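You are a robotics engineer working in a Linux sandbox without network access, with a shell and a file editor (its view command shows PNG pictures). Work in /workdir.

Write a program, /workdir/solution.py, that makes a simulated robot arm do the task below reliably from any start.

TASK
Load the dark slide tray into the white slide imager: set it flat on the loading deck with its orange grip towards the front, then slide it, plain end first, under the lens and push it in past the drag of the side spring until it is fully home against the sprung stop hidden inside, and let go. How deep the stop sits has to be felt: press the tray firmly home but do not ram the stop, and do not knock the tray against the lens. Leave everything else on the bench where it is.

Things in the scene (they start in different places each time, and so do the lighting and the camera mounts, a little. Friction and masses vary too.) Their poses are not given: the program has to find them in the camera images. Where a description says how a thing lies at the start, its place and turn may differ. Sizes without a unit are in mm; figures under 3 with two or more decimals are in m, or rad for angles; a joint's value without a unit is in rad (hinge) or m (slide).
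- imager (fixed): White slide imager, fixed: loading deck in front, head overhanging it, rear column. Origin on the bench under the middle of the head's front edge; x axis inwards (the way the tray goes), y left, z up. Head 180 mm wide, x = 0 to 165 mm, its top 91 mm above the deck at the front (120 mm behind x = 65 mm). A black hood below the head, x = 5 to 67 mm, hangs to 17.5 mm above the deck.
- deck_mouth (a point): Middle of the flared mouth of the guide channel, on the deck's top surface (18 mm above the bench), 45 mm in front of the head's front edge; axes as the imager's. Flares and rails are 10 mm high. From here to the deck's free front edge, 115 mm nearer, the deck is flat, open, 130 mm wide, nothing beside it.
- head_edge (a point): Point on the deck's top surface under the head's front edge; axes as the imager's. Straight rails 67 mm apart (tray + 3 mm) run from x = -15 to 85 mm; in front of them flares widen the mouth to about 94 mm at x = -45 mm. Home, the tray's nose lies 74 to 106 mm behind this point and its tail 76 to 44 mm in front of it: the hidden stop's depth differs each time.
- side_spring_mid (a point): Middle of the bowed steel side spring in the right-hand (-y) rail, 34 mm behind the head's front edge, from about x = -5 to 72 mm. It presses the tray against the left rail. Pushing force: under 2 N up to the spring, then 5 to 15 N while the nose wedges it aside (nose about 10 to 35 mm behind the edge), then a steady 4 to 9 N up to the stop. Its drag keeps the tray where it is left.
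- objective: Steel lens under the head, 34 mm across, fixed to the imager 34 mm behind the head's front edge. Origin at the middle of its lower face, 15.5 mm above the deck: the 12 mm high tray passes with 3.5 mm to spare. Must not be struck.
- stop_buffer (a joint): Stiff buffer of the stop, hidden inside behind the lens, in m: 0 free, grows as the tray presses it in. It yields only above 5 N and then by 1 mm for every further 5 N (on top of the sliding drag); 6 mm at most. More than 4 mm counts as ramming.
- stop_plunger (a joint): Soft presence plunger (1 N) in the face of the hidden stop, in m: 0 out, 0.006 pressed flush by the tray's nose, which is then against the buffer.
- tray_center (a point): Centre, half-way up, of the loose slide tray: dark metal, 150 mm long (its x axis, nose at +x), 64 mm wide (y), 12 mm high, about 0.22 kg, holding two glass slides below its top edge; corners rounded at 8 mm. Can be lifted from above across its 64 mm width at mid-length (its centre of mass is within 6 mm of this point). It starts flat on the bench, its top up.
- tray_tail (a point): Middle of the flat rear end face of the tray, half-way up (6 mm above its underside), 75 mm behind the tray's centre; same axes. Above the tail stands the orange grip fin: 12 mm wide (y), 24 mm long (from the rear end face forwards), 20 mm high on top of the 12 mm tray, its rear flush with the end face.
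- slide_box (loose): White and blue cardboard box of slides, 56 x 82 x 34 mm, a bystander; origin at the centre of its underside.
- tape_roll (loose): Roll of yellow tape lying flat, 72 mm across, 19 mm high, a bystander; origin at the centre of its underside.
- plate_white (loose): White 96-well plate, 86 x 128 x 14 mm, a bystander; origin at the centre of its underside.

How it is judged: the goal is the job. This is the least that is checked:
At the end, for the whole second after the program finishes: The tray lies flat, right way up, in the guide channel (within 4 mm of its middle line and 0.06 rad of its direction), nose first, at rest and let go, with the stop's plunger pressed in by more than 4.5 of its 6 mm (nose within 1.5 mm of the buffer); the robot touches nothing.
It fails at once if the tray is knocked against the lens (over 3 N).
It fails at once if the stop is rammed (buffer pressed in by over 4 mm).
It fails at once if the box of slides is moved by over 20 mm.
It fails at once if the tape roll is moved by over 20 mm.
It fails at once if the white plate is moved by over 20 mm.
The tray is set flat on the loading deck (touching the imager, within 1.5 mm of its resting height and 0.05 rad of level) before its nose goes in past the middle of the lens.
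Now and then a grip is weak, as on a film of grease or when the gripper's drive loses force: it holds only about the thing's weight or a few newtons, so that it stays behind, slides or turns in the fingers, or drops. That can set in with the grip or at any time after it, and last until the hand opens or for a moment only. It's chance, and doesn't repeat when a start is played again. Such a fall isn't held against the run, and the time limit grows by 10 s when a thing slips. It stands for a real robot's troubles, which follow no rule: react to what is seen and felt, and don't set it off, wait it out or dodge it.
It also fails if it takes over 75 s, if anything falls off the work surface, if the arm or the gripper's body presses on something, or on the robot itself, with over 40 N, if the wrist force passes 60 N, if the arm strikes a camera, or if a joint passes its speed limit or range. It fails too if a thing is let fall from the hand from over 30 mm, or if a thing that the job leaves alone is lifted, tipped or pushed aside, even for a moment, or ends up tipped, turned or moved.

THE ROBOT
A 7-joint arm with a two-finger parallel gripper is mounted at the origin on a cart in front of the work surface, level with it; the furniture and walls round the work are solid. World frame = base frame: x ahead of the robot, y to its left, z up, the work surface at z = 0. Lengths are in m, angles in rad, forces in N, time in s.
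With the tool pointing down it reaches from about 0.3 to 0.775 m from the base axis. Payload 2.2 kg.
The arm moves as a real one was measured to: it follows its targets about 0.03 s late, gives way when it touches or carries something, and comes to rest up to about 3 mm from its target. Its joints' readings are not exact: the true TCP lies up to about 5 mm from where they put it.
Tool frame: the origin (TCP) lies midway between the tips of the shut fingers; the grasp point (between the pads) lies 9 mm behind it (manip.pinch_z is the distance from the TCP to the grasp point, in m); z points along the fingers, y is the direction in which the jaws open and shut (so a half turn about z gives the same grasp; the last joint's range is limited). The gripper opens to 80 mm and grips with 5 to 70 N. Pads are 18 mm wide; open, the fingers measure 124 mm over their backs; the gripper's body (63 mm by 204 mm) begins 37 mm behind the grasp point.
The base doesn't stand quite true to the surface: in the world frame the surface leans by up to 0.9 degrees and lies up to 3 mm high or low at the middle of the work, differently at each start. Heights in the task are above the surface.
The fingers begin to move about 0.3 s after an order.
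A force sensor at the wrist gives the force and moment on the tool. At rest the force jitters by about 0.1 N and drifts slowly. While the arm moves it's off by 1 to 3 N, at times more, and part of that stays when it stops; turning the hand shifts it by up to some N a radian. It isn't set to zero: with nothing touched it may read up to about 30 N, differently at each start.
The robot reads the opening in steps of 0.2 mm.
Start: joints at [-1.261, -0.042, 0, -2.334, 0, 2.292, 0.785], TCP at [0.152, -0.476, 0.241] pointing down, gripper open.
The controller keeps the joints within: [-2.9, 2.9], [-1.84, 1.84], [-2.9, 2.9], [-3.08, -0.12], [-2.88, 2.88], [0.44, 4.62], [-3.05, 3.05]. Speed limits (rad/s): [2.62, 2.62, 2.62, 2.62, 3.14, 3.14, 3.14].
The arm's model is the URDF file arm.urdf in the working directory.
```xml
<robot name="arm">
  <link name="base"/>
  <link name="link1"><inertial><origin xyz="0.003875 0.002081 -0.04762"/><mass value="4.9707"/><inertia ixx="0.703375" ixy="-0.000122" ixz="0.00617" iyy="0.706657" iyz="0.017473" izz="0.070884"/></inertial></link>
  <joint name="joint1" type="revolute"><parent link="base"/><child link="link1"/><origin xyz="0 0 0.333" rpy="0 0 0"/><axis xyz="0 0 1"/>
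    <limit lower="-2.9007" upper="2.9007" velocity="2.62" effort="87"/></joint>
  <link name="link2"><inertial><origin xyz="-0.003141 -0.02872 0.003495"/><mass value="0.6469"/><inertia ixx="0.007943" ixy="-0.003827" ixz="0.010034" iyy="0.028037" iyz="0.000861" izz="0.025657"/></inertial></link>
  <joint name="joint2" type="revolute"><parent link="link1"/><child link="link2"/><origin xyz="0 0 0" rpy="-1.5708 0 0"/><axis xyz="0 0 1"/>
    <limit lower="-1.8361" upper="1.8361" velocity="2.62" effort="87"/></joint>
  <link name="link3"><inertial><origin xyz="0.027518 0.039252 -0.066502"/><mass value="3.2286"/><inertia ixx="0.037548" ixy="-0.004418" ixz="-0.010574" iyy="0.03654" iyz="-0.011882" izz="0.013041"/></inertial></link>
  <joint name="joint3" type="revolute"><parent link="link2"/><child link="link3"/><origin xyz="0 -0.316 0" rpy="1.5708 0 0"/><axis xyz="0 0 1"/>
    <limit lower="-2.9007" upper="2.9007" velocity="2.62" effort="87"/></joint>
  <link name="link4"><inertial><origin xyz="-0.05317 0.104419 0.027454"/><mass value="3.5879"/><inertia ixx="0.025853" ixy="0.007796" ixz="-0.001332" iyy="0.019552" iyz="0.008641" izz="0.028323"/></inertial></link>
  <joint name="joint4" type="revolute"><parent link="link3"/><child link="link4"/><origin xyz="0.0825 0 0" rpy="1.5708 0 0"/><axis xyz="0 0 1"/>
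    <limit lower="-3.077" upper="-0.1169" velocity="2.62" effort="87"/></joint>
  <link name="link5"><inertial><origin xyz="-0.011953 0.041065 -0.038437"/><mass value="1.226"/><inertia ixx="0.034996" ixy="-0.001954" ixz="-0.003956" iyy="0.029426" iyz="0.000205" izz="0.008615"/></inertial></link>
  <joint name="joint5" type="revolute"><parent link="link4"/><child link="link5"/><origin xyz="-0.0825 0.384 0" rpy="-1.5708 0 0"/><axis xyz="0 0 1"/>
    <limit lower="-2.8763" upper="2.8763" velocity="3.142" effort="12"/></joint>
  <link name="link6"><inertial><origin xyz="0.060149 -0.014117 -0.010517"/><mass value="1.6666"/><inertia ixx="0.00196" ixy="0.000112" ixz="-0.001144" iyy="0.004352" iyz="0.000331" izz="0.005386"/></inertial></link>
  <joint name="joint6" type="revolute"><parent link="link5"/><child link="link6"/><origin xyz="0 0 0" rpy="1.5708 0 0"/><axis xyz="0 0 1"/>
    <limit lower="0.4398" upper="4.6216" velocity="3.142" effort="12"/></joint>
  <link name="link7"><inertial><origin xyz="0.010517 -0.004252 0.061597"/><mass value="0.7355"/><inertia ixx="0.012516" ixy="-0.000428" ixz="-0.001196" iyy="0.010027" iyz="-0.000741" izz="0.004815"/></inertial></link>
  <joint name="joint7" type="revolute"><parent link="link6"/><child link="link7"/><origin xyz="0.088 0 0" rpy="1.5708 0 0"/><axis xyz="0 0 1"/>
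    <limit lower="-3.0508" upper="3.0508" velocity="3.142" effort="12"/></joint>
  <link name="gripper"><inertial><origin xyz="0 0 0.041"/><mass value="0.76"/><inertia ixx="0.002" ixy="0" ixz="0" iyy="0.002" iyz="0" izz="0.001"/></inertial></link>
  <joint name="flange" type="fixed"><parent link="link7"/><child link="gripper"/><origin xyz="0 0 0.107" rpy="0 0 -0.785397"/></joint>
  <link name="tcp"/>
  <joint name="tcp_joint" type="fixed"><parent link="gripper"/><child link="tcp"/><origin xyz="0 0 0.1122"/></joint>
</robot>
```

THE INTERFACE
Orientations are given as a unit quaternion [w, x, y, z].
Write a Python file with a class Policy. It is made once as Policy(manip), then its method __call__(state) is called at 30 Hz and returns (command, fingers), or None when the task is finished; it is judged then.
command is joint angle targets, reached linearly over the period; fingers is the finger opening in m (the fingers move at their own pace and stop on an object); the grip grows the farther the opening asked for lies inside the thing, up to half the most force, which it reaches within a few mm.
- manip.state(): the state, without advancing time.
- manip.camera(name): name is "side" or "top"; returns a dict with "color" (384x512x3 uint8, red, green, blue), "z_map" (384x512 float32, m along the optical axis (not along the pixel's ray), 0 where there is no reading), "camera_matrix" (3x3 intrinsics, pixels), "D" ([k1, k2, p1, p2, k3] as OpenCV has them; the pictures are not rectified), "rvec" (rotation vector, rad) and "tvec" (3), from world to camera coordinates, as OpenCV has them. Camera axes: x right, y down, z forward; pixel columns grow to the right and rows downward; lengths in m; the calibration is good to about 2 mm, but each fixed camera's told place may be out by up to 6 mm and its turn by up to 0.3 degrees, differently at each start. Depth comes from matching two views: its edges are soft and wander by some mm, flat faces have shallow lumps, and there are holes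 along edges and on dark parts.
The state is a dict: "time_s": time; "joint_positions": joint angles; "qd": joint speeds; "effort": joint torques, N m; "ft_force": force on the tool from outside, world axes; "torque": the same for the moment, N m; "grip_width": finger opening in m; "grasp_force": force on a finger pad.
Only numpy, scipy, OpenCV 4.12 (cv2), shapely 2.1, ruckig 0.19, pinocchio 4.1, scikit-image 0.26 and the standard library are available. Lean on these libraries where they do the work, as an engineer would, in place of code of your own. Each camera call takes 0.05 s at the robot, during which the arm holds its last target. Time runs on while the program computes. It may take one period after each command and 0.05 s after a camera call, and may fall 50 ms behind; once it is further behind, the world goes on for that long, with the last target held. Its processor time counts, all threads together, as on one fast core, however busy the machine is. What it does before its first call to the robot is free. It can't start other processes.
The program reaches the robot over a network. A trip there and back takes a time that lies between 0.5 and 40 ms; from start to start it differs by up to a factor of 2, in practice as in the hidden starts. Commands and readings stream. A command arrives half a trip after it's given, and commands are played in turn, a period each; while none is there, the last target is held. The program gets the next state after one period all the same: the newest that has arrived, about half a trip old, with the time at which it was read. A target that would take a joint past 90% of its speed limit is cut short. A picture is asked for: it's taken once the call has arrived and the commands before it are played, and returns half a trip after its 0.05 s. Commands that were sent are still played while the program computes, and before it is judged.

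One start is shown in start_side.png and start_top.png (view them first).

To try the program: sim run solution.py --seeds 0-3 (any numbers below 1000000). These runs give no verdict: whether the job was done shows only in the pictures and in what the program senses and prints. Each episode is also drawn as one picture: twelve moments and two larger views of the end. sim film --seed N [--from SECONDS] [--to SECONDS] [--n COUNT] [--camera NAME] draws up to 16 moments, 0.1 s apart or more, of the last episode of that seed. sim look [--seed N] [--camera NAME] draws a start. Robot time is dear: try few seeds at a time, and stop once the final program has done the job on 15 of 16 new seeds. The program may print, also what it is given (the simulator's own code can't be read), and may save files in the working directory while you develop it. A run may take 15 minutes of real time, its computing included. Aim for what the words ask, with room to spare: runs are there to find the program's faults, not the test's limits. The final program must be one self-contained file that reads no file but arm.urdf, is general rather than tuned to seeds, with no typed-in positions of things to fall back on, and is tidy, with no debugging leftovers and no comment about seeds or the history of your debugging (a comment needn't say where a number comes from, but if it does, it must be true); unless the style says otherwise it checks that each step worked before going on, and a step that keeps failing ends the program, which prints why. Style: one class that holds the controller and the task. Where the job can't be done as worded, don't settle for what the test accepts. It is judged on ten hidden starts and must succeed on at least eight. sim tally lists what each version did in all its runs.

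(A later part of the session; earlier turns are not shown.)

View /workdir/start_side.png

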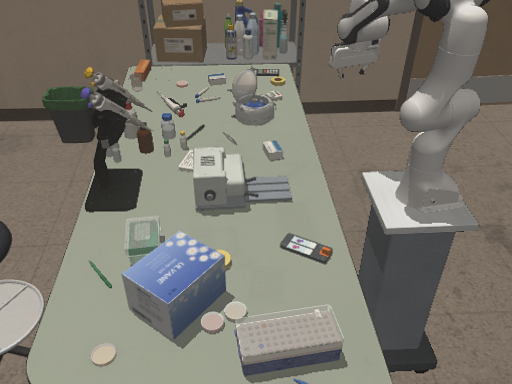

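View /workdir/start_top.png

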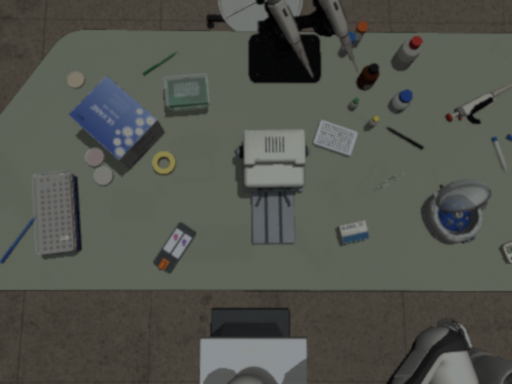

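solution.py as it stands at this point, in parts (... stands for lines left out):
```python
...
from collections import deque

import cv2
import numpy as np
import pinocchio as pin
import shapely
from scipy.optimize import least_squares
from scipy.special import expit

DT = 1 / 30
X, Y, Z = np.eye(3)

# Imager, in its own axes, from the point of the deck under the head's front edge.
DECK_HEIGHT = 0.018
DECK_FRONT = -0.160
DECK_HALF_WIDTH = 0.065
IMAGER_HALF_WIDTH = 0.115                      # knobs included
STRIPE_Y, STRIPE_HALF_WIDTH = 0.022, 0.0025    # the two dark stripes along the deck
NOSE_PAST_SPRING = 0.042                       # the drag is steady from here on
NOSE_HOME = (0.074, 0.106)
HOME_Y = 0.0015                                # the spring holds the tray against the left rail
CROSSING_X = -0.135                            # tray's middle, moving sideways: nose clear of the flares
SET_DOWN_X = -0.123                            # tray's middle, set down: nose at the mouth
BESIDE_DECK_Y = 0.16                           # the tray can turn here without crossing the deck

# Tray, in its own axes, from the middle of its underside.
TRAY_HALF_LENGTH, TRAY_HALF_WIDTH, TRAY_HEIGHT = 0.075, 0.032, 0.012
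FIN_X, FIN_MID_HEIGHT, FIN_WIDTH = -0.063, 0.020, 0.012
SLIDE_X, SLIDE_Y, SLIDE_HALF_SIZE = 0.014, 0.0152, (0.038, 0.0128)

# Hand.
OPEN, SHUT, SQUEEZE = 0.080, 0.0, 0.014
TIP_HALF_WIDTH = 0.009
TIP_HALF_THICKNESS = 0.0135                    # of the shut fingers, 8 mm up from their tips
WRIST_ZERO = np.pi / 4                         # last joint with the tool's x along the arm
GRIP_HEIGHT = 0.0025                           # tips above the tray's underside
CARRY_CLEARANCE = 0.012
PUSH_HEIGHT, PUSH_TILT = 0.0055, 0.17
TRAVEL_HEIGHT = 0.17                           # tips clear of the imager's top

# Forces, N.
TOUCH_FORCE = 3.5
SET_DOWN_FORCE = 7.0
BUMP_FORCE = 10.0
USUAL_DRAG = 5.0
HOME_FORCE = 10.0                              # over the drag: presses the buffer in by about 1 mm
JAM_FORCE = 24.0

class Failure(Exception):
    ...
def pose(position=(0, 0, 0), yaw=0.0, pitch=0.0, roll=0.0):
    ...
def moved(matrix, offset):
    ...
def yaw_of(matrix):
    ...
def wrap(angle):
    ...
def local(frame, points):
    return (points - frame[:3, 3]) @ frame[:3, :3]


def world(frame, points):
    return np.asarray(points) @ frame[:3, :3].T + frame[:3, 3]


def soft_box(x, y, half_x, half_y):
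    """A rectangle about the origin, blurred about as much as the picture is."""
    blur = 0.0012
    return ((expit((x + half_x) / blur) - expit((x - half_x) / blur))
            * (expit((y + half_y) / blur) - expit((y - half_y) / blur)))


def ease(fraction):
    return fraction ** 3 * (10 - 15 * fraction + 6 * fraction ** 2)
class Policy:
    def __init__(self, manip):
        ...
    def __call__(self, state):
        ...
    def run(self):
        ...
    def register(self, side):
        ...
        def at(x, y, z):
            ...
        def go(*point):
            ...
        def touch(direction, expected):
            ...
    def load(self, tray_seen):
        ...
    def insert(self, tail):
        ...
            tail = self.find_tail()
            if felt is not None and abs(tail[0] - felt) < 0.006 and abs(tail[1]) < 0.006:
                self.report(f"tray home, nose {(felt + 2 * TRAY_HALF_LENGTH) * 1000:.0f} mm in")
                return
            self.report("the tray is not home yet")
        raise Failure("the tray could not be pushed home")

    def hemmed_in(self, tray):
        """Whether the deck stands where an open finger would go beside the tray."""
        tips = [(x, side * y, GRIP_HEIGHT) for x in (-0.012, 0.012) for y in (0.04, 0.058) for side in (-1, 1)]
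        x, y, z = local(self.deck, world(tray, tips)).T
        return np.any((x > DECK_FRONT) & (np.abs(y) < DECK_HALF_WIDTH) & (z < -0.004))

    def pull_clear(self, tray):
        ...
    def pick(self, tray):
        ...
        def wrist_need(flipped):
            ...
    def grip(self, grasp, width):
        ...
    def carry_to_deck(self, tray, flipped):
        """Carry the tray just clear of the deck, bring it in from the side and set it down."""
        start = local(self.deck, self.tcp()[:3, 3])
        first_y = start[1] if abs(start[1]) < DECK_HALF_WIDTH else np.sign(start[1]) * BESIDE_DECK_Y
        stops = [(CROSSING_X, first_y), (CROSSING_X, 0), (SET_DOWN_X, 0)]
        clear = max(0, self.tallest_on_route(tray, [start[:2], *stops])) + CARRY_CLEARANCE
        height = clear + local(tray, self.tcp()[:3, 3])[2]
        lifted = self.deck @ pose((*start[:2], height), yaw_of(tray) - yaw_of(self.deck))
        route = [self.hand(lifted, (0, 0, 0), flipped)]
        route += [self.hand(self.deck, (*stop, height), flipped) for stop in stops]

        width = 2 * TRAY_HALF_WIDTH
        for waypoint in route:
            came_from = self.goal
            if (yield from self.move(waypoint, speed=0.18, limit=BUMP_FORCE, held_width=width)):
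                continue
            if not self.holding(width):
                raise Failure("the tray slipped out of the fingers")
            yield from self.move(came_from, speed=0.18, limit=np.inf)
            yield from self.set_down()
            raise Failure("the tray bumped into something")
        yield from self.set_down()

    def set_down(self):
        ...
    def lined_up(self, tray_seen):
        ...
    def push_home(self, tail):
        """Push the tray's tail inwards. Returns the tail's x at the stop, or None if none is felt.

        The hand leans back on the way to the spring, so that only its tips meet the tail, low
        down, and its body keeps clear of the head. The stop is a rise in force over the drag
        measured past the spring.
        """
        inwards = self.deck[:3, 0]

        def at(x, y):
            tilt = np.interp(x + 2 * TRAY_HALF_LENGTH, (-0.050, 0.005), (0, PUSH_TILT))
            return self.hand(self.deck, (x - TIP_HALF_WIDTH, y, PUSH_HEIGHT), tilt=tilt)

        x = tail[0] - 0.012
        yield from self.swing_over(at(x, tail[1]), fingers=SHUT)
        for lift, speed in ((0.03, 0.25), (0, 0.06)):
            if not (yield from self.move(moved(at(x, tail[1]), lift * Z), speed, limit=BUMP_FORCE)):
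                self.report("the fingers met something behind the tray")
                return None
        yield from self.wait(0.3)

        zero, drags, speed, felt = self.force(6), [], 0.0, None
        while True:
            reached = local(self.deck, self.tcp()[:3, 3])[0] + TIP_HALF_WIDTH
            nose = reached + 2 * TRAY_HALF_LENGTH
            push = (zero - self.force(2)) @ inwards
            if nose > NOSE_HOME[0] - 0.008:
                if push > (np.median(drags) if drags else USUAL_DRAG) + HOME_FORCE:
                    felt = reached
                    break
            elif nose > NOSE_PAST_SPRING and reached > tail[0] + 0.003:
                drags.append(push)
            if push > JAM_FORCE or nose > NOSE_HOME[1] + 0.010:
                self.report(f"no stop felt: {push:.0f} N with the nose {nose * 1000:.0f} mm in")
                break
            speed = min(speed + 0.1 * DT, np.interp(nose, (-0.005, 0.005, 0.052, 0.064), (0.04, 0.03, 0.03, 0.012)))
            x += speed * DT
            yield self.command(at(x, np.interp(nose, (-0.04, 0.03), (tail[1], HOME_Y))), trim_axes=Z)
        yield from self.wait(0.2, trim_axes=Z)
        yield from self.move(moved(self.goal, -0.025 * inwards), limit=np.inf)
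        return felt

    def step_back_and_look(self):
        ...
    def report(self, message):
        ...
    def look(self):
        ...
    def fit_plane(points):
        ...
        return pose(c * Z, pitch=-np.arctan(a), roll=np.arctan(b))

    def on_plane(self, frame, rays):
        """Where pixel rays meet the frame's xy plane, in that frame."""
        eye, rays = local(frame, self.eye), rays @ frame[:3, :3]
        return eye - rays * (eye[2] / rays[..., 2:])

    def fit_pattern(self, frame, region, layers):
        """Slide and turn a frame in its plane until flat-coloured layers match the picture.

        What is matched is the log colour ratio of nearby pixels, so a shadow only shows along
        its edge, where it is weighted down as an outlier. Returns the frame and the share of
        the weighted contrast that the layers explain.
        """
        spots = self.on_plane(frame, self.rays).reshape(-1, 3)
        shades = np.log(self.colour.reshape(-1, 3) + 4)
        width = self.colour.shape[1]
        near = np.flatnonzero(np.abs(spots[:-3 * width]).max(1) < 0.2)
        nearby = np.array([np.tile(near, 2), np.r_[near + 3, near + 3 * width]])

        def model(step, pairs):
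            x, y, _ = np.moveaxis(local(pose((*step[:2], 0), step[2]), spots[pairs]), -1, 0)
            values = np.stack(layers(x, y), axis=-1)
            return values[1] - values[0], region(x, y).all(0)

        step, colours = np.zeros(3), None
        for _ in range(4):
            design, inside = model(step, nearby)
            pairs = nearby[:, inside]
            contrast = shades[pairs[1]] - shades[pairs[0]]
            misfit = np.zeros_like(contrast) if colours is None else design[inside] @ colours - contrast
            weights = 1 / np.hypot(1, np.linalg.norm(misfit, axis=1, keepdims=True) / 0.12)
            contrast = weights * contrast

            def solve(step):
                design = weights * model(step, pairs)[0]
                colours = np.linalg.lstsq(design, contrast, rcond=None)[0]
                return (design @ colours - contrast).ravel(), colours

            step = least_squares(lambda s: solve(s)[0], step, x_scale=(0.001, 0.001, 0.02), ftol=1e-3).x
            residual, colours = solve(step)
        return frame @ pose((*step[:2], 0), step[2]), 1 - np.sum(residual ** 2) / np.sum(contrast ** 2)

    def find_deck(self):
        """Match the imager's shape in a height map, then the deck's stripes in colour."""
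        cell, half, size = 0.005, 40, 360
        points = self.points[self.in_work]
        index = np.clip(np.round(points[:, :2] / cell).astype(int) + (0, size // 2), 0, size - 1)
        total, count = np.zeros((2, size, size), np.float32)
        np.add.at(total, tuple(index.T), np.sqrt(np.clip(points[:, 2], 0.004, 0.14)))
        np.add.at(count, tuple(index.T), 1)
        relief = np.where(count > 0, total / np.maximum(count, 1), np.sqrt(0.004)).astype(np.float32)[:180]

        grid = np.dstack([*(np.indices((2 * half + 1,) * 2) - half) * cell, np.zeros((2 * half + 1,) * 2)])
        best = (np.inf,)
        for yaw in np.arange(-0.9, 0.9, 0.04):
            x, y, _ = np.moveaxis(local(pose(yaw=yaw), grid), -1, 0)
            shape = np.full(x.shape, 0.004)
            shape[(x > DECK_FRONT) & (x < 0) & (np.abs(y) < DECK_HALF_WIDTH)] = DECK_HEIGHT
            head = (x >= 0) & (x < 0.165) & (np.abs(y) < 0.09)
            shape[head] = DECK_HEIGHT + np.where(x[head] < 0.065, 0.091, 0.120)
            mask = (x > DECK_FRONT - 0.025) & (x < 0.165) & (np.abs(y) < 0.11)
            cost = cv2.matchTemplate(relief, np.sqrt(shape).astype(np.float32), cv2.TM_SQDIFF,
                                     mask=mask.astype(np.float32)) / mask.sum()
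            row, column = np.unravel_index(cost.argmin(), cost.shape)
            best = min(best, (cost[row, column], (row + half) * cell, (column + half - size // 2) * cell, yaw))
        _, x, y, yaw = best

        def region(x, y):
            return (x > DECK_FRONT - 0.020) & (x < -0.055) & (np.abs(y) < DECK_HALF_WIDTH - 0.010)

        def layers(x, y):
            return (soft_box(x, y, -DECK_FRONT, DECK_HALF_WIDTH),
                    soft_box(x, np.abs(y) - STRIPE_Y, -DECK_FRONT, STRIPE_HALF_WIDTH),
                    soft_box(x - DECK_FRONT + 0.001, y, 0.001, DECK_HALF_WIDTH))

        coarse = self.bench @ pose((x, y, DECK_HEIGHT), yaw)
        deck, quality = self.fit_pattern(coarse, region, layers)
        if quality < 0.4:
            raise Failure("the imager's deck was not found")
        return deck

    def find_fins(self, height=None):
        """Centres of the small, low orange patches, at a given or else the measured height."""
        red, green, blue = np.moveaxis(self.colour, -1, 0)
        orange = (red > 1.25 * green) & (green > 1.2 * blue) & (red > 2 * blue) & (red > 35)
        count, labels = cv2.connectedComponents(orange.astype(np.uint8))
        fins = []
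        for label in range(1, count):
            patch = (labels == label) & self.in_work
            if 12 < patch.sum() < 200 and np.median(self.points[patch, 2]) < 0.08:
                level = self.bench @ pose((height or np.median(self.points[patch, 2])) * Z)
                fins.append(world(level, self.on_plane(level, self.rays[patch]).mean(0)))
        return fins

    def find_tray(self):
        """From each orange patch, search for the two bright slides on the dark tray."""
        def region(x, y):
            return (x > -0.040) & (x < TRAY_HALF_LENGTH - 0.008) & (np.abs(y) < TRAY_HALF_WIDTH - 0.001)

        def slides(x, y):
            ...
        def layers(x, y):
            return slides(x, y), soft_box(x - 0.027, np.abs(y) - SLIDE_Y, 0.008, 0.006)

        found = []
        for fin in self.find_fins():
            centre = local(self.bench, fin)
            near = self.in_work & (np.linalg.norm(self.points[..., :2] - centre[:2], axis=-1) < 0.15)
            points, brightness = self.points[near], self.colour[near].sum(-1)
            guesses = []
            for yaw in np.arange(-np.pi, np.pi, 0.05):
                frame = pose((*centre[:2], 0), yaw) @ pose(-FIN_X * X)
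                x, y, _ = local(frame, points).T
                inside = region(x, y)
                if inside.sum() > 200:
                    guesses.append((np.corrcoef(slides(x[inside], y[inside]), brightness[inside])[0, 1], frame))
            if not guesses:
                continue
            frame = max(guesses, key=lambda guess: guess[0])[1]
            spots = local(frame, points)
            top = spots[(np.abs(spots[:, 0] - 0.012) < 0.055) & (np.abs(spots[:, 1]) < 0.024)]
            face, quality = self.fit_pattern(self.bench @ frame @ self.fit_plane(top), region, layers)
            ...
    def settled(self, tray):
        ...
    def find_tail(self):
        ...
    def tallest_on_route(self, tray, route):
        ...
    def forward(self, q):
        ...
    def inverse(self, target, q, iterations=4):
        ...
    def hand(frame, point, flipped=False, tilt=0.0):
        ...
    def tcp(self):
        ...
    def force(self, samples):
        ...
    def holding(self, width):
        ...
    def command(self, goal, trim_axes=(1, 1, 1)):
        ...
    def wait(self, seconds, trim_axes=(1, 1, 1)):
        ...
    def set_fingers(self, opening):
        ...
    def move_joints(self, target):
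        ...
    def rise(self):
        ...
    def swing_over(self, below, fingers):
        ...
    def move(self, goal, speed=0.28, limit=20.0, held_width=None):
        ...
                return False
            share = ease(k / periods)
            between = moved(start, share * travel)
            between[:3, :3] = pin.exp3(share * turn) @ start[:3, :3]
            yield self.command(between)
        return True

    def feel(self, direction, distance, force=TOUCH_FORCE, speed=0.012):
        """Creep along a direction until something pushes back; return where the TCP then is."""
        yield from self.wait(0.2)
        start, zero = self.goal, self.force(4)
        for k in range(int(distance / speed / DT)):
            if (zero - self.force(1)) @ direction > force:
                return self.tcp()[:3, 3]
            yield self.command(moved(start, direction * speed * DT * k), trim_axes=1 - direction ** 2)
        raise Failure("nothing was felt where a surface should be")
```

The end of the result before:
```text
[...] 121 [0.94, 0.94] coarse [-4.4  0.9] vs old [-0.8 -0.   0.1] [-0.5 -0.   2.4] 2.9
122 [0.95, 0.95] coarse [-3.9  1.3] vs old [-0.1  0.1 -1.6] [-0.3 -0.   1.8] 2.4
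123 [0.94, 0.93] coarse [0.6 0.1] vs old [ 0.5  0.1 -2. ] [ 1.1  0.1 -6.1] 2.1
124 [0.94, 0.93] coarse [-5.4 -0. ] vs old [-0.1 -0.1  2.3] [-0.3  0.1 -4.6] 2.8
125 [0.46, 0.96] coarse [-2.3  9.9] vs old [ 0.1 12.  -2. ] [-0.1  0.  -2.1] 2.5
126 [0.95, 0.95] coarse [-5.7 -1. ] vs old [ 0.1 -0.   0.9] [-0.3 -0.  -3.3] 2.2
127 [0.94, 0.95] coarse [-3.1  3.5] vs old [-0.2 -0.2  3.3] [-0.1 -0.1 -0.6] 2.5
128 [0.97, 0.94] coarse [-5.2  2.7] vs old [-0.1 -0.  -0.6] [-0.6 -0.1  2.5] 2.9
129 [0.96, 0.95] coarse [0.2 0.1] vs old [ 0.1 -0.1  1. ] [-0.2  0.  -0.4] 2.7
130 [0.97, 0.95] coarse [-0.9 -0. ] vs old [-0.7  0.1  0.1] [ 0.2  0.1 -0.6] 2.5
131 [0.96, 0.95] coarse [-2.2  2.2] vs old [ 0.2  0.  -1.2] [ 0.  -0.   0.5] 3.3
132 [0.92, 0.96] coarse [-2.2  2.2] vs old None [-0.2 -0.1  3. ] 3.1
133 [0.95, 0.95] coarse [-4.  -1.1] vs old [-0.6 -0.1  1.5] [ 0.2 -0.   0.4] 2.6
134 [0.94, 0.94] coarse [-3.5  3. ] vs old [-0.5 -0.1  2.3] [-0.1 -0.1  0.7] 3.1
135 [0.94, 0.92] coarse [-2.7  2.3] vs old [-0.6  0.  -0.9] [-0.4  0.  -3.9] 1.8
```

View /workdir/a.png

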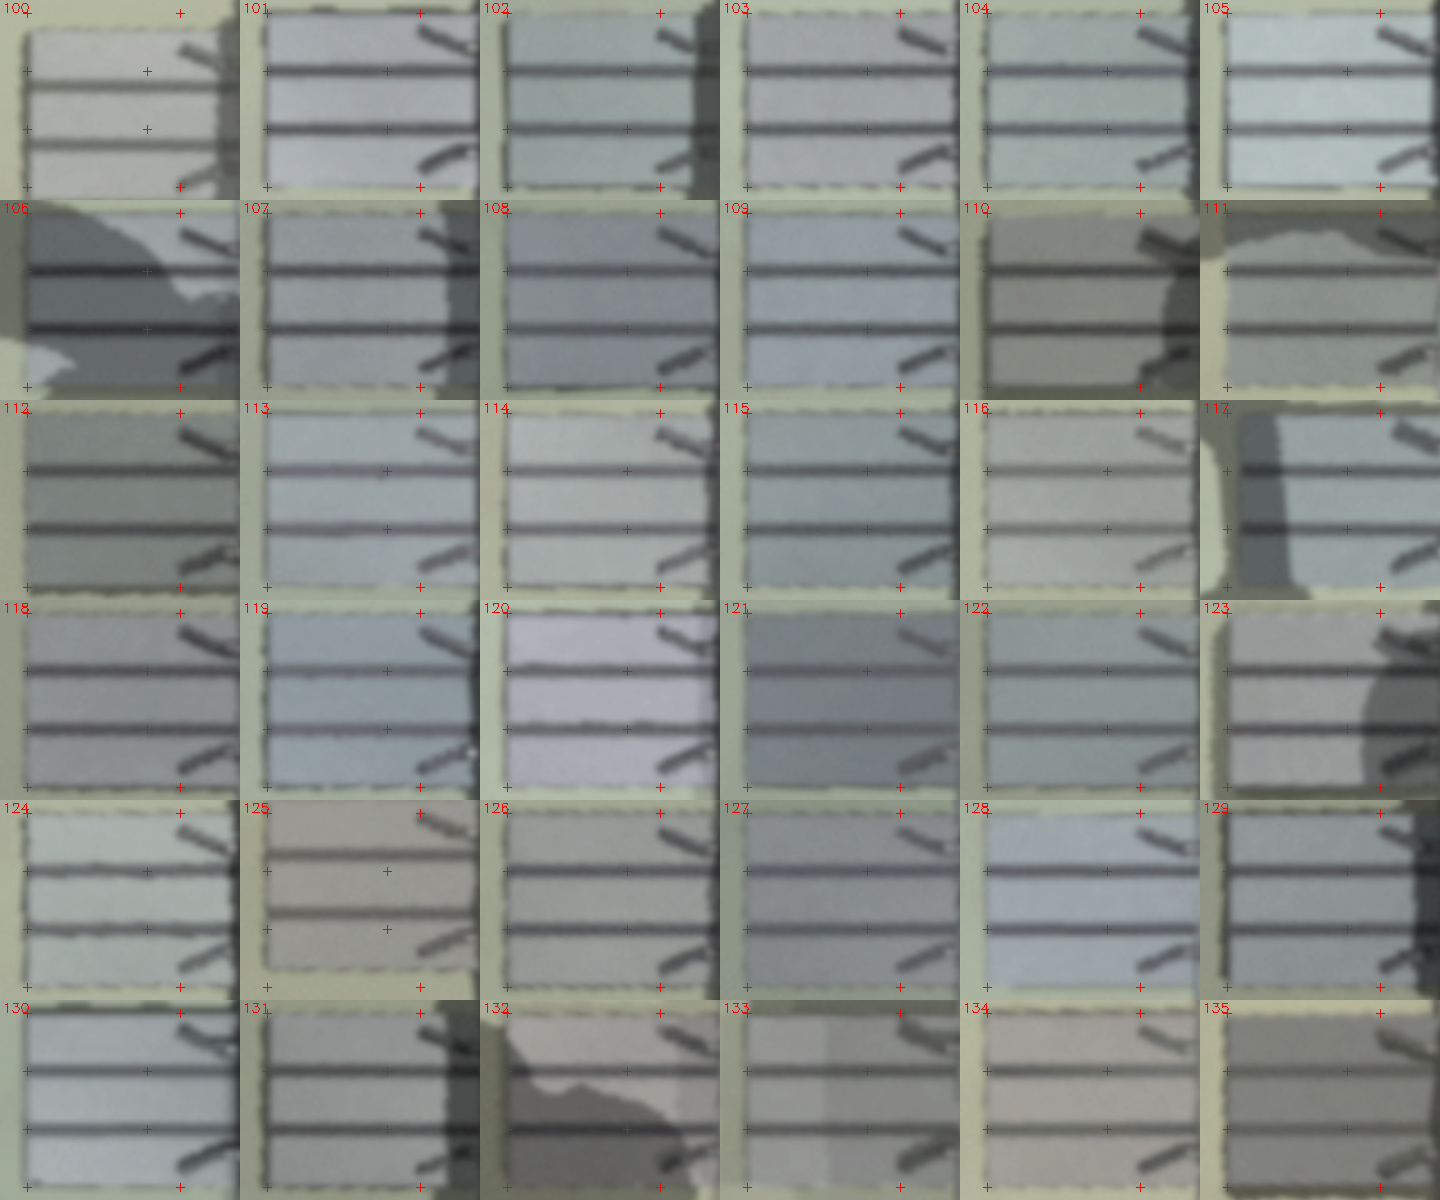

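```bash
cd /workdir; cat > ed.py <<'E'
s=open('solution.py').read()
def R(a,b):
    global s
    assert s.count(a)==1,a
    s=s.replace(a,b)
a=s.index('    def find_deck(');b=s.index('    def find_fins(')
s=s[:a]+'''    def find_deck(self):
        """Find the imager's shape and then the deck's outline in depth, its stripes in colour."""
        rough = self.search_imager()
        spots = self.on_plane(rough, self.rays[self.in_work])
        near = (spots[:, 0] > DECK_FRONT - 0.03) & (spots[:, 0] < -0.025) & (np.abs(spots[:, 1]) < 0.095)
        spots, heights = spots[near], self.points[self.in_work][near, 2]

        def misfit(p):
            x, y, _ = local(pose((*p[:2], 0), p[2]), spots).T
            return DECK_HEIGHT * soft_box(x, y, -DECK_FRONT, DECK_HALF_WIDTH, blur=0.002) + p[3] - heights

        p = least_squares(misfit, np.zeros(4), x_scale=(1, 1, 10, 1), loss="soft_l1", f_scale=0.004).x

        def region(x, y):
            return (x > DECK_FRONT - 0.020) & (x < -0.055) & (np.abs(y) < DECK_HALF_WIDTH - 0.010)

        def layers(x, y):
            return (soft_box(x, y, -DECK_FRONT, DECK_HALF_WIDTH),
                    soft_box(x, np.abs(y) - STRIPE_Y, -DECK_FRONT, STRIPE_HALF_WIDTH),
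                    soft_box(x - DECK_FRONT + 0.001, y, 0.001, DECK_HALF_WIDTH))

        deck, quality = self.fit_pattern(rough @ pose((*p[:2], 0), p[2]), region, layers, (0.002, 0.006, 0.05))
        if quality < 0.6:
            raise Failure("the imager's deck was not found")
        return deck

    def search_imager(self):
        """Rough pose of the deck: the best match of the imager's shape in a height map."""
        cell, half, floor = 0.005, 40, 0.004
        corner, size = np.array([0.15, -0.9]), (160, 360)
        points = self.points[self.in_work]
        index = tuple(np.round((points[:, :2] - corner) / cell).astype(int).clip(0, np.subtract(size, 1)).T)
        relief = np.full(size, floor, np.float32)
        relief[index] = points[:, 2].clip(floor, 0.14)
        relief = np.sqrt(cv2.medianBlur(relief, 3))    # the root lets the low deck count too

        grid = np.dstack([*(np.indices((2 * half + 1,) * 2) - half) * cell, np.zeros((2 * half + 1,) * 2)])
        matches = []
        for yaw in np.arange(-0.9, 0.9, 0.06):
            x, y, _ = np.moveaxis(local(pose(yaw=yaw), grid), -1, 0)
            shape = np.full(x.shape, floor, np.float32)
            shape[(x > DECK_FRONT) & (x < 0) & (np.abs(y) < DECK_HALF_WIDTH)] = DECK_HEIGHT
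            head = (x >= 0) & (x < HEAD_LENGTH) & (np.abs(y) < HEAD_HALF_WIDTH)
            shape[head] = DECK_HEIGHT + np.where(x[head] < 0.065, 0.091, 0.120)
            mask = (x > DECK_FRONT - 0.025) & (x < HEAD_LENGTH) & (np.abs(y) < IMAGER_HALF_WIDTH)
            cost = cv2.matchTemplate(relief, np.sqrt(shape), cv2.TM_SQDIFF, mask=mask.astype(np.float32))
            place = corner + cell * (half + np.array(np.unravel_index(cost.argmin(), cost.shape)))
            matches.append((cost.min() / mask.sum(), *place, yaw))
        _, x, y, yaw = min(matches)
        return self.bench @ pose((x, y, DECK_HEIGHT), yaw)

'''+s[b:]
R("def fit_pattern(self, frame, region, layers):","def fit_pattern(self, frame, region, layers, leeway):")
R('''Slide and turn a frame in its plane until flat-coloured layers match the picture.''','''Slide and turn a frame, within `leeway`, until flat-coloured layers match the picture.''')
R('''            step = least_squares(lambda s: solve(s)[0], step, x_scale=(0.001, 0.001, 0.02), ftol=1e-3).x''','''            step = least_squares(lambda s: solve(s)[0], step, bounds=(np.negative(leeway), leeway),
                                 x_scale=(0.001, 0.001, 0.02), ftol=1e-3).x''')
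R("self.fit_pattern(self.bench @ frame @ self.fit_plane(top), region, layers)","self.fit_pattern(self.bench @ frame @ self.fit_plane(top), region, layers,\n                                             (0.015, 0.015, 0.3))")
R('''def soft_box(x, y, half_x, half_y):
    """A rectangle about the origin, blurred about as much as the picture is."""
    blur = 0.0012
''','''def soft_box(x, y, half_x, half_y, blur=0.0012):
    """A rectangle about the origin, blurred about as much as the picture is."""
''')
R("IMAGER_HALF_WIDTH = 0.115 ","HEAD_LENGTH, HEAD_HALF_WIDTH = 0.165, 0.090\nIMAGER_HALF_WIDTH = 0.115 ")

# head clearance
a=s.index('    def hemmed_in(');b=s.index('    def pick(')
s=s[:a]+'''    def head_gap(self, frame):
        """Room between the imager's head and the body of a hand held over a frame's origin."""
        corners = local(self.deck, world(frame, np.array([(1, 1, 0), (1, -1, 0), (-1, -1, 0), (-1, 1, 0)])
                                         * (*BODY_HALF_SIZE, 0)))
        head = shapely.box(0, -HEAD_HALF_WIDTH, HEAD_LENGTH, HEAD_HALF_WIDTH)
        knobs = shapely.box(0.065, -IMAGER_HALF_WIDTH, HEAD_LENGTH, IMAGER_HALF_WIDTH)
        return shapely.Polygon(corners[:, :2]).distance(head | knobs)

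    def hemmed_in(self, tray):
        """Whether the deck is in the open fingers' way, or the head in the way of the hand's body."""
        tips = [(x, side * y, GRIP_HEIGHT) for x in (-0.012, 0.012) for y in (0.04, 0.058) for side in (-1, 1)]
        x, y, z = local(self.deck, world(tray, tips)).T
        return (np.any((x > DECK_FRONT) & (np.abs(y) < DECK_HALF_WIDTH) & (z < -0.004))
                or self.head_gap(tray) < HEAD_GAP)

    def pull_clear(self, tray):
        """Drag the tray into the open by its fin, gripped across or else end to end."""
        fin = world(tray, (FIN_X, 0, FIN_MID_HEIGHT))
        fin[2] = max(fin[2], self.deck[2, 3] + 0.005)
        for turn, width in ((0, FIN_WIDTH), (np.pi / 2, FIN_LENGTH)):
            grasp = pose(fin, wrap(2 * (yaw_of(tray) + turn)) / 2)
            if self.head_gap(grasp) > HEAD_GAP:
                break
        else:
            raise Failure("there is no room to take the tray's fin")
        yield from self.grip(self.hand(grasp, (0, 0, 0)), width)
        x, y, _ = local(self.deck, tray[:3, 3])
        pull = self.deck[:3, :3] @ (min(x, CLEAR_OF_HEAD_X) - x, np.sign(y) * max(BESIDE_DECK_Y - abs(y), 0.015), 0)
        if not (yield from self.move(moved(self.goal, pull), speed=0.12, limit=BUMP_FORCE)):
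            raise Failure("the tray caught on something")

'''+s[b:]
R("FIN_X, FIN_MID_HEIGHT, FIN_WIDTH = -0.063, 0.020, 0.012","FIN_X, FIN_MID_HEIGHT, FIN_LENGTH, FIN_WIDTH = -0.063, 0.020, 0.024, 0.012")
R("WRIST_ZERO = np","BODY_HALF_SIZE = (0.0315, 0.102)\nHEAD_GAP = 0.010                               # least room between the hand's body and the head\nWRIST_ZERO = np")
R("BESIDE_DECK_Y = 0.16 ","CLEAR_OF_HEAD_X = -0.09                        # the hand can turn here, beside the deck\nBESIDE_DECK_Y = 0.16 ")
R('''        route = [self.hand(lifted, (0, 0, 0), flipped)]
''','''        route = [self.hand(lifted, (0, 0, 0), flipped)]
        if start[0] > CLEAR_OF_HEAD_X and abs(start[1]) < IMAGER_HALF_WIDTH + 0.13:
            route.append(moved(route[0], self.deck[:3, :3] @ (CLEAR_OF_HEAD_X - start[0], 0.01 * np.sign(start[1]), 0)))
''')
R('''        yield from self.wait(0.2, trim_axes=Z)
        yield from self.move(moved(self.goal, -0.025 * inwards), limit=np.inf)
''','''
        # Unload slowly, or the buffer would flick the tray back out.
        pressed = self.goal
        for k in range(round(0.011 / CREEP_SPEED / DT)):
            yield self.command(moved(pressed, -inwards * CREEP_SPEED * DT * k), trim_axes=Z)
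        yield from self.move(moved(self.goal, -0.015 * inwards), limit=np.inf)
''')
R("(0.04, 0.03, 0.03, 0.012)))","(0.04, 0.03, 0.03, CREEP_SPEED)))")
R("force=TOUCH_FORCE, speed=0.012):","force=TOUCH_FORCE):")
R("distance / speed / DT)):","distance / CREEP_SPEED / DT)):")
R("direction * speed * DT * k","direction * CREEP_SPEED * DT * k")
R("\n# Forces, N.","CREEP_SPEED = 0.012                            # m/s, wherever contact is expected\n\n# Forces, N.")
open('solution.py','w').write(s)
E
python3 ed.py; OMP_NUM_THREADS=1 OPENBLAS_NUM_THREADS=1 python3 off2.py
```

View /workdir/a.png

```text
100 [0.94, 0.94] coarse [-0.7  0.9] vs old [ 0.3  0.1 -1.8] [ 0.1  0.1 -1.1] 1.8
101 [0.96, 0.95] coarse [-2.   1.4] vs old [ 1.2  0.2 -2.7] [-0.1 -0.   0.7] 2.0
102 [0.96, 0.93] coarse [-1.6 -0.5] vs old [ 0.  -0.1  2.2] [-0.4 -0.1  3.6] 2.0
103 [0.96, 0.95] coarse [-2.1  4.3] vs old [ 0.2 -0.1  1.9] [-0.1  0.1 -0. ] 2.1
104 [0.95, 0.95] coarse [-0.6  0.3] vs old [-0.1  0.1 -2.1] [-0.4  0.   0.5] 1.9
105 [0.96, 0.94] coarse [-1.2  2.3] vs old [ 0.1 -0.   0.4] [ 0.3 -0.  -4.8] 2.3
106 [0.95, 0.93] coarse [-2.  -1.5] vs old None [-0.3 -0.1  0.3] 2.2
107 [0.96, 0.94] coarse [0.2 1. ] vs old [ 0.  -0.   0.3] [ 0.1 -0.  -1.4] 1.8
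108 [0.95, 0.94] coarse [-2.   1.8] vs old [ 1.1  0.1 -1.5] [-0.2 -0.   0.6] 1.8
109 [0.96, 0.91] coarse [-2.   1.1] vs old [ 1.2  0.  -1.2] [-0.1  0.1 -3.3] 1.6
110 [0.96, 0.94] coarse [-1.   0.7] vs old [-0.2 -0.1  1.3] [-0.4  0.  -0.3] 1.5
111 [0.94, 0.94] coarse [-1.3  1.2] vs old None [-0.4 -0.1  0.5] 2.2
112 [0.95, 0.94] coarse [-2.   2.6] vs old [ 0.7  0.  -0.8] [-0.1 -0.   1. ] 2.1
113 [0.94, 0.95] coarse [-2.  -1.7] vs old [ 1.8 -0.1 -0.1] [-0.3  0.  -0.9] 1.6
114 [0.95, 0.95] coarse [-1.4  0.2] vs old [-0.1 -0.1  0.9] [-0.2  0.2 -7.1] 2.3
115 [0.95, 0.95] coarse [-0.6  3.2] vs old [-0.4 -0.1  1.3] [-0.1 -0.1 -0.9] 2.1
116 [0.93, 0.96] coarse [-1.5  2.4] vs old [-0.5 -0.1  1.7] [-0.4  0.  -0.5] 1.8
117 [0.91, 0.94] coarse [1.7 1. ] vs old None [-0.5  0.   0.8] 2.4
118 [0.96, 0.95] coarse [-1.5 -0.2] vs old [-0.3  0.1 -2.1] [ 0.  0. -2.] 2.2
119 [0.94, 0.95] coarse [ 0.6 -1. ] vs old [-0.1  0.1 -2.4] [-0.1  0.   0.4] 1.7
120 [0.94, 0.96] coarse [-2.   1.8] vs old [ 2.4 -0.   1.3] [ 0.2 -0.1  2. ] 2.1
121 [0.94, 0.94] coarse [-2.   2.2] vs old [ 0.4  0.  -0.6] [-0.5 -0.   2.4] 2.2
122 [0.95, 0.95] coarse [-2.   1.8] vs old [ 0.3  0.1 -1.6] [-0.3 -0.   1.8] 1.8
123 [0.94, 0.93] coarse [-0.7 -0.3] vs old [ 0.7  0.1 -2. ] [ 1.1  0.1 -6.2] 1.7
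124 [0.94, 0.93] coarse [-0.8  3.5] vs old [-0.1 -0.1  2.1] [-0.3  0.1 -4.6] 1.8
125 [0.94, 0.96] coarse [-2.  -0.7] vs old [ 0.3  0.1 -1.8] [-0.1  0.  -2.1] 2.2
126 [0.95, 0.95] coarse [-0.6  0.8] vs old [ 0.1 -0.   0.8] [-0.3 -0.  -3.3] 2.0
127 [0.93, 0.95] coarse [-2.   1.1] vs old [ 1.2 -0.2  3.2] [-0.1 -0.1 -0.7] 2.4
128 [0.96, 0.94] coarse [-2.2  5.9] vs old [ 2.4 -0.1  0.5] [-0.6 -0.1  2.5] 2.5
129 [0.96, 0.95] coarse [-0.7  0.2] vs old [ 0.1 -0.1  0.9] [-0.2  0.  -0.3] 2.4
130 [0.97, 0.95] coarse [-2.1  4.1] vs old [ 0.6  0.1 -0.5] [ 0.2  0.1 -0.6] 2.0
131 [0.96, 0.95] coarse [-0.5  0.9] vs old [ 0.2  0.  -1.2] [ 0.1 -0.   0.5] 2.0
132 [0.92, 0.96] coarse [-1.1  0.7] vs old None [-0.2 -0.1  3. ] 2.2
133 [0.95, 0.95] coarse [-2.1  2.8] vs old [ 0.2 -0.1  1.4] [ 0.2 -0.   0.4] 1.5
134 [0.94, 0.94] coarse [-1.1  2.9] vs old [-0.5 -0.1  2.2] [-0.1 -0.1  0.7] 1.8
135 [0.93, 0.92] coarse [-2.   3.3] vs old [ 0.6  0.1 -1.7] [-0.4  0.  -3.9] 1.9
```

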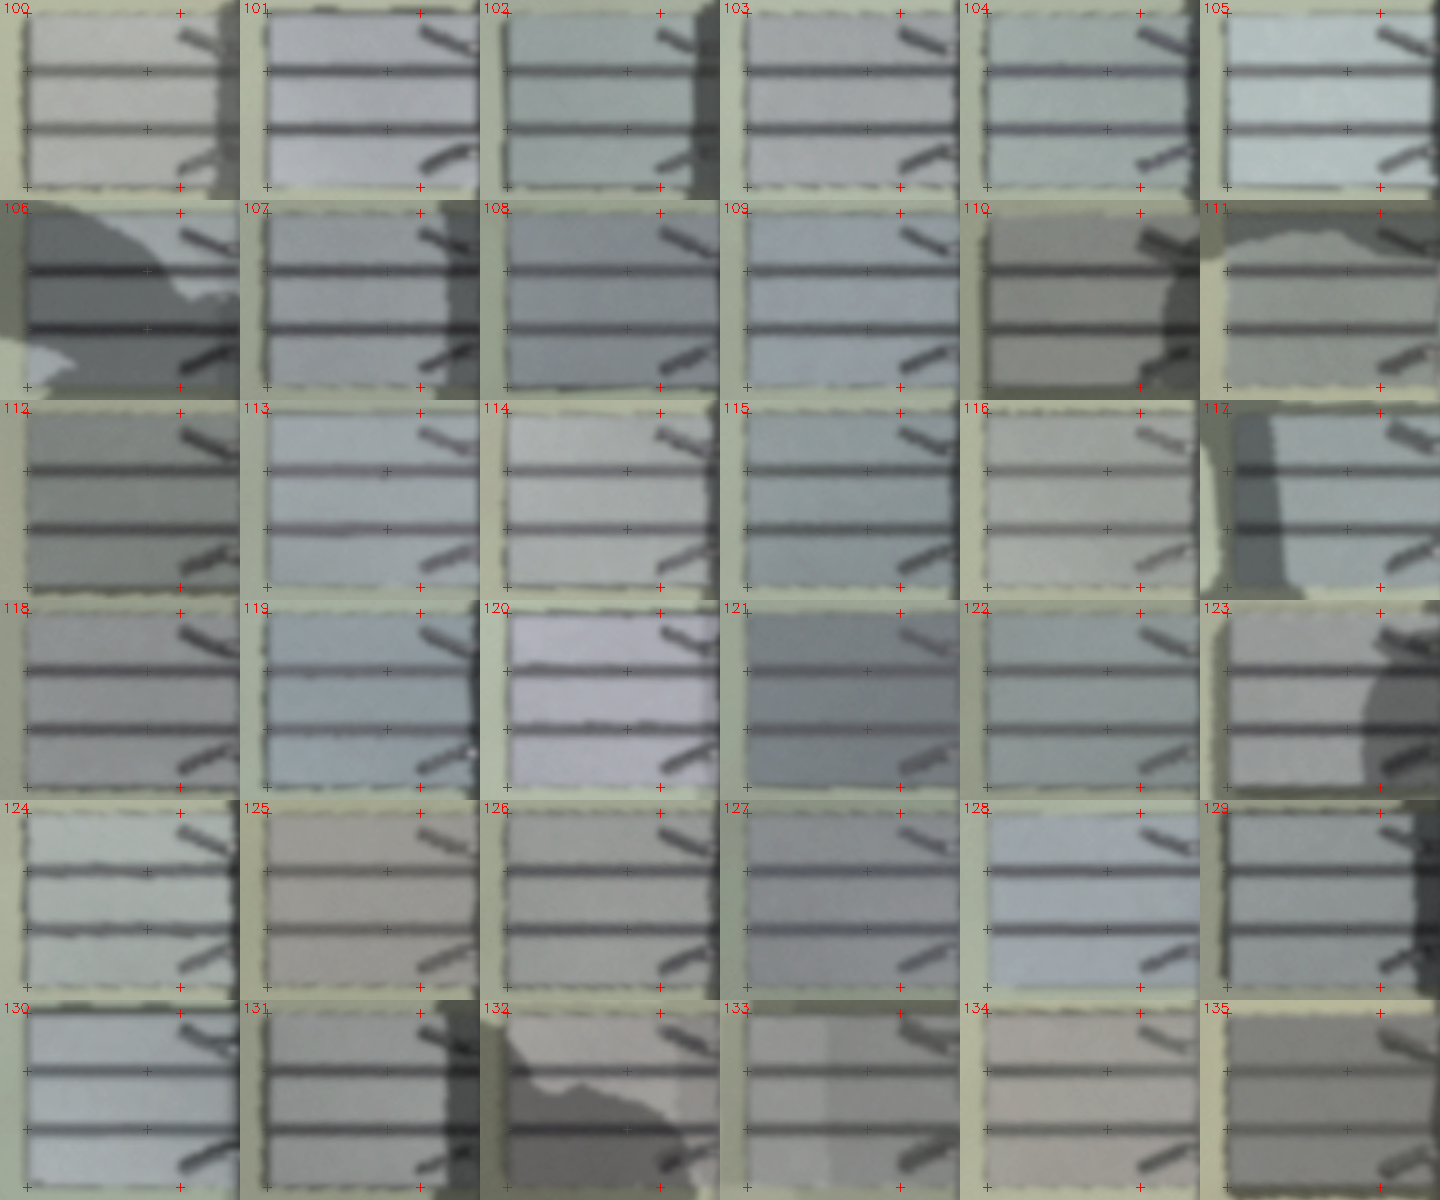

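```bash
cd /workdir; cat > ed.py <<'E'
s=open('solution.py').read()
def R(a,b):
    global s
    assert s.count(a)==1,a
    s=s.replace(a,b)
R('''        width = self.colour.shape[1]
        near = np.flatnonzero(np.abs(spots[:-3 * width]).max(1) < 0.2)
        nearby = np.array([np.tile(near, 2), np.r_[near + 3, near + 3 * width]])
''','''        near = np.flatnonzero(np.abs(spots).max(1) < 0.2)
        across = KDTree(spots[near]).query(spots[near] + 0.009 * Y)[1]
        nearby = np.array([near, near[across]])
''')
R("What is matched is the log colour ratio of nearby pixels, so a shadow only shows along\n        its edge, where it is weighted down as an outlier. Returns the frame and the share of\n        the weighted contrast that the layers explain.",
"What is matched is the log colour ratio of pixels a little apart along the frame's y, so\n        a shadow only shows at its edge, where it is weighted down as an outlier. Returns the\n        frame and the share of the weighted contrast that the layers explain.")
R("from scipy.special","from scipy.spatial import KDTree\nfrom scipy.special")
R('''            return (soft_box(x, y, -DECK_FRONT, DECK_HALF_WIDTH),
                    soft_box(x, np.abs(y) - STRIPE_Y, -DECK_FRONT, STRIPE_HALF_WIDTH),
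                    soft_box(x - DECK_FRONT + 0.001, y, 0.001, DECK_HALF_WIDTH))
''','''            return (soft_box(x, y, -DECK_FRONT, DECK_HALF_WIDTH),
                    soft_box(x, np.abs(y) - STRIPE_Y, -DECK_FRONT, STRIPE_HALF_WIDTH))
''')
R("(0.002, 0.006, 0.05)","(0.008, 0.010, 0.08)")
open('solution.py','w').write(s)
E
python3 ed.py; OMP_NUM_THREADS=1 OPENBLAS_NUM_THREADS=1 python3 off2.py
```

View /workdir/a.png

```text
100 [0.96, 0.94] coarse [-3.   1.2] vs old [-2.  -0.1  1. ] [-0.1  0.   0.9] 1.4
101 [0.97, 0.95] coarse [-3.   1.3] vs old [ 0.2  0.2 -3.3] [-1.   0.  -2.2] 1.5
102 [0.96, 0.95] coarse [-2.7 -0.1] vs old [-1.1 -0.3  5.5] [-0.3  0.  -1.5] 1.9
103 [0.97, 0.94] coarse [-1.9  4.2] vs old [ 0.4 -0.   0.3] [-0.3  0.  -0.1] 1.8
104 [0.96, 0.95] coarse [-1.3  0.4] vs old [-0.7  0.  -0.7] [-0.7  0.  -0.3] 1.8
105 [0.97, 0.94] coarse [-1.6  2.1] vs old [-0.3  0.1 -1.7] [ 0.2 -0.  -1.2] 2.0
106 [0.97, 0.96] coarse [-3.2 -1.4] vs old None [-0.5 -0.1 -0.8] 1.8
107 [0.97, 0.95] coarse [-1.4  0.8] vs old [-1.6  0.1 -1.4] [-0.7  0.  -2.2] 2.1
108 [0.96, 0.95] coarse [-4.   1.9] vs old [-1.   0.  -0.5] [-0.6 -0.   0.6] 1.6
109 [0.97, 0.96] coarse [-4.1  1.2] vs old [-1.  -0.  -0.1] [-0.4  0.   1.3] 2.1
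110 [0.97, 0.96] coarse [-3.   0.9] vs old [-2.2 -0.2  3.7] [-0.5  0.1 -1.4] 2.0
111 [0.95, 0.95] coarse [-1.2  1.1] vs old None [-0.3 -0.   0.4] 1.2
112 [0.97, 0.95] coarse [-2.9  2.7] vs old [-0.2 -0.1  0.9] [-0.3 -0.   2.8] 1.3
113 [0.95, 0.95] coarse [-3.5 -1.8] vs old [ 0.3 -0.  -0.9] [0.1 0.  0.8] 1.9
114 [0.96, 0.94] coarse [-0.9  0.1] vs old [ 0.4 -0.   0.2] [-0.1  0.2 -6.2] 1.5
115 [0.96, 0.95] coarse [-0.1  3. ] vs old [ 0.2  0.  -0.5] [-0.4 -0.  -0.4] 1.7
116 [0.95, 0.96] coarse [-2.   2.2] vs old [-1.  -0.  -0.2] [ 0.2  0.  -2.1] 1.7
117 [0.97, 0.95] coarse [-5.2  1.3] vs old None [-1.   0.1 -1.4] 2.0
118 [0.97, 0.95] coarse [-1.6  0. ] vs old [-0.5 -0.   0.1] [-0.2 -0.   1.5] 1.2
119 [0.94, 0.95] coarse [-0.1 -1. ] vs old [-0.7  0.1 -1.9] [-0.2 -0.   0.4] 2.0
120 [0.96, 0.96] coarse [-6.   1.7] vs old [-1.6  0.   0. ] [-0.4 -0.1  3.1] 2.3
121 [0.94, 0.95] coarse [-4.1  2. ] vs old [-1.7  0.1 -2.2] [-0.6  0.1  0.3] 2.3
122 [0.96, 0.96] coarse [-2.4  2.1] vs old [-0.2 -0.   0.7] [-0.6  0.  -0.4] 2.1
123 [0.97, 0.93] coarse [-3.2 -0.2] vs old [-1.9  0.  -0.9] [ 0.9  0.1 -5.4] 2.2
124 [0.95, 0.95] coarse [-1.4  3.1] vs old [-0.8 -0.  -0.9] [-0.6  0.  -3. ] 1.8
125 [0.95, 0.96] coarse [-2.7 -0.5] vs old [-0.4 -0.  -0.3] [-0.5  0.  -1.6] 1.4
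126 [0.96, 0.95] coarse [-0.9  0.7] vs old [-0.2 -0.  -0. ] [-0.5  0.1 -3.2] 1.7
127 [0.95, 0.95] coarse [-4.   0.9] vs old [-0.8 -0.1  1.4] [-0.3 -0.1 -1.1] 1.7
128 [0.97, 0.95] coarse [-4.9  5.9] vs old [-0.2 -0.1  0.5] [-0.5 -0.   0.9] 1.2
129 [0.97, 0.94] coarse [-2.4 -0.1] vs old [-1.6  0.1 -1.3] [-0.3  0.   1.7] 1.8
130 [0.97, 0.95] coarse [-4.2  4.1] vs old [-1.5  0.1 -0.6] [0.5 0.  0.7] 1.8
131 [0.97, 0.96] coarse [-2.4  1.1] vs old [-1.7 -0.1  0.7] [-0.  -0.1  2.8] 2.2
132 [0.95, 0.95] coarse [-2.9  0.7] vs old None [-1.  -0.1  5.9] 1.7
133 [0.96, 0.95] coarse [-2.7  2.7] vs old [-0.5 -0.   0.4] [ 0.3 -0.  -1.1] 1.3
134 [0.95, 0.96] coarse [-1.2  2.7] vs old [-0.6 -0.   0.3] [-0.2 -0.1 -0. ] 1.3
135 [0.93, 0.95] coarse [-1.4  2.7] vs old [ 1.2  0.4 -7.2] [-0.1  0.  -2. ] 2.1
```

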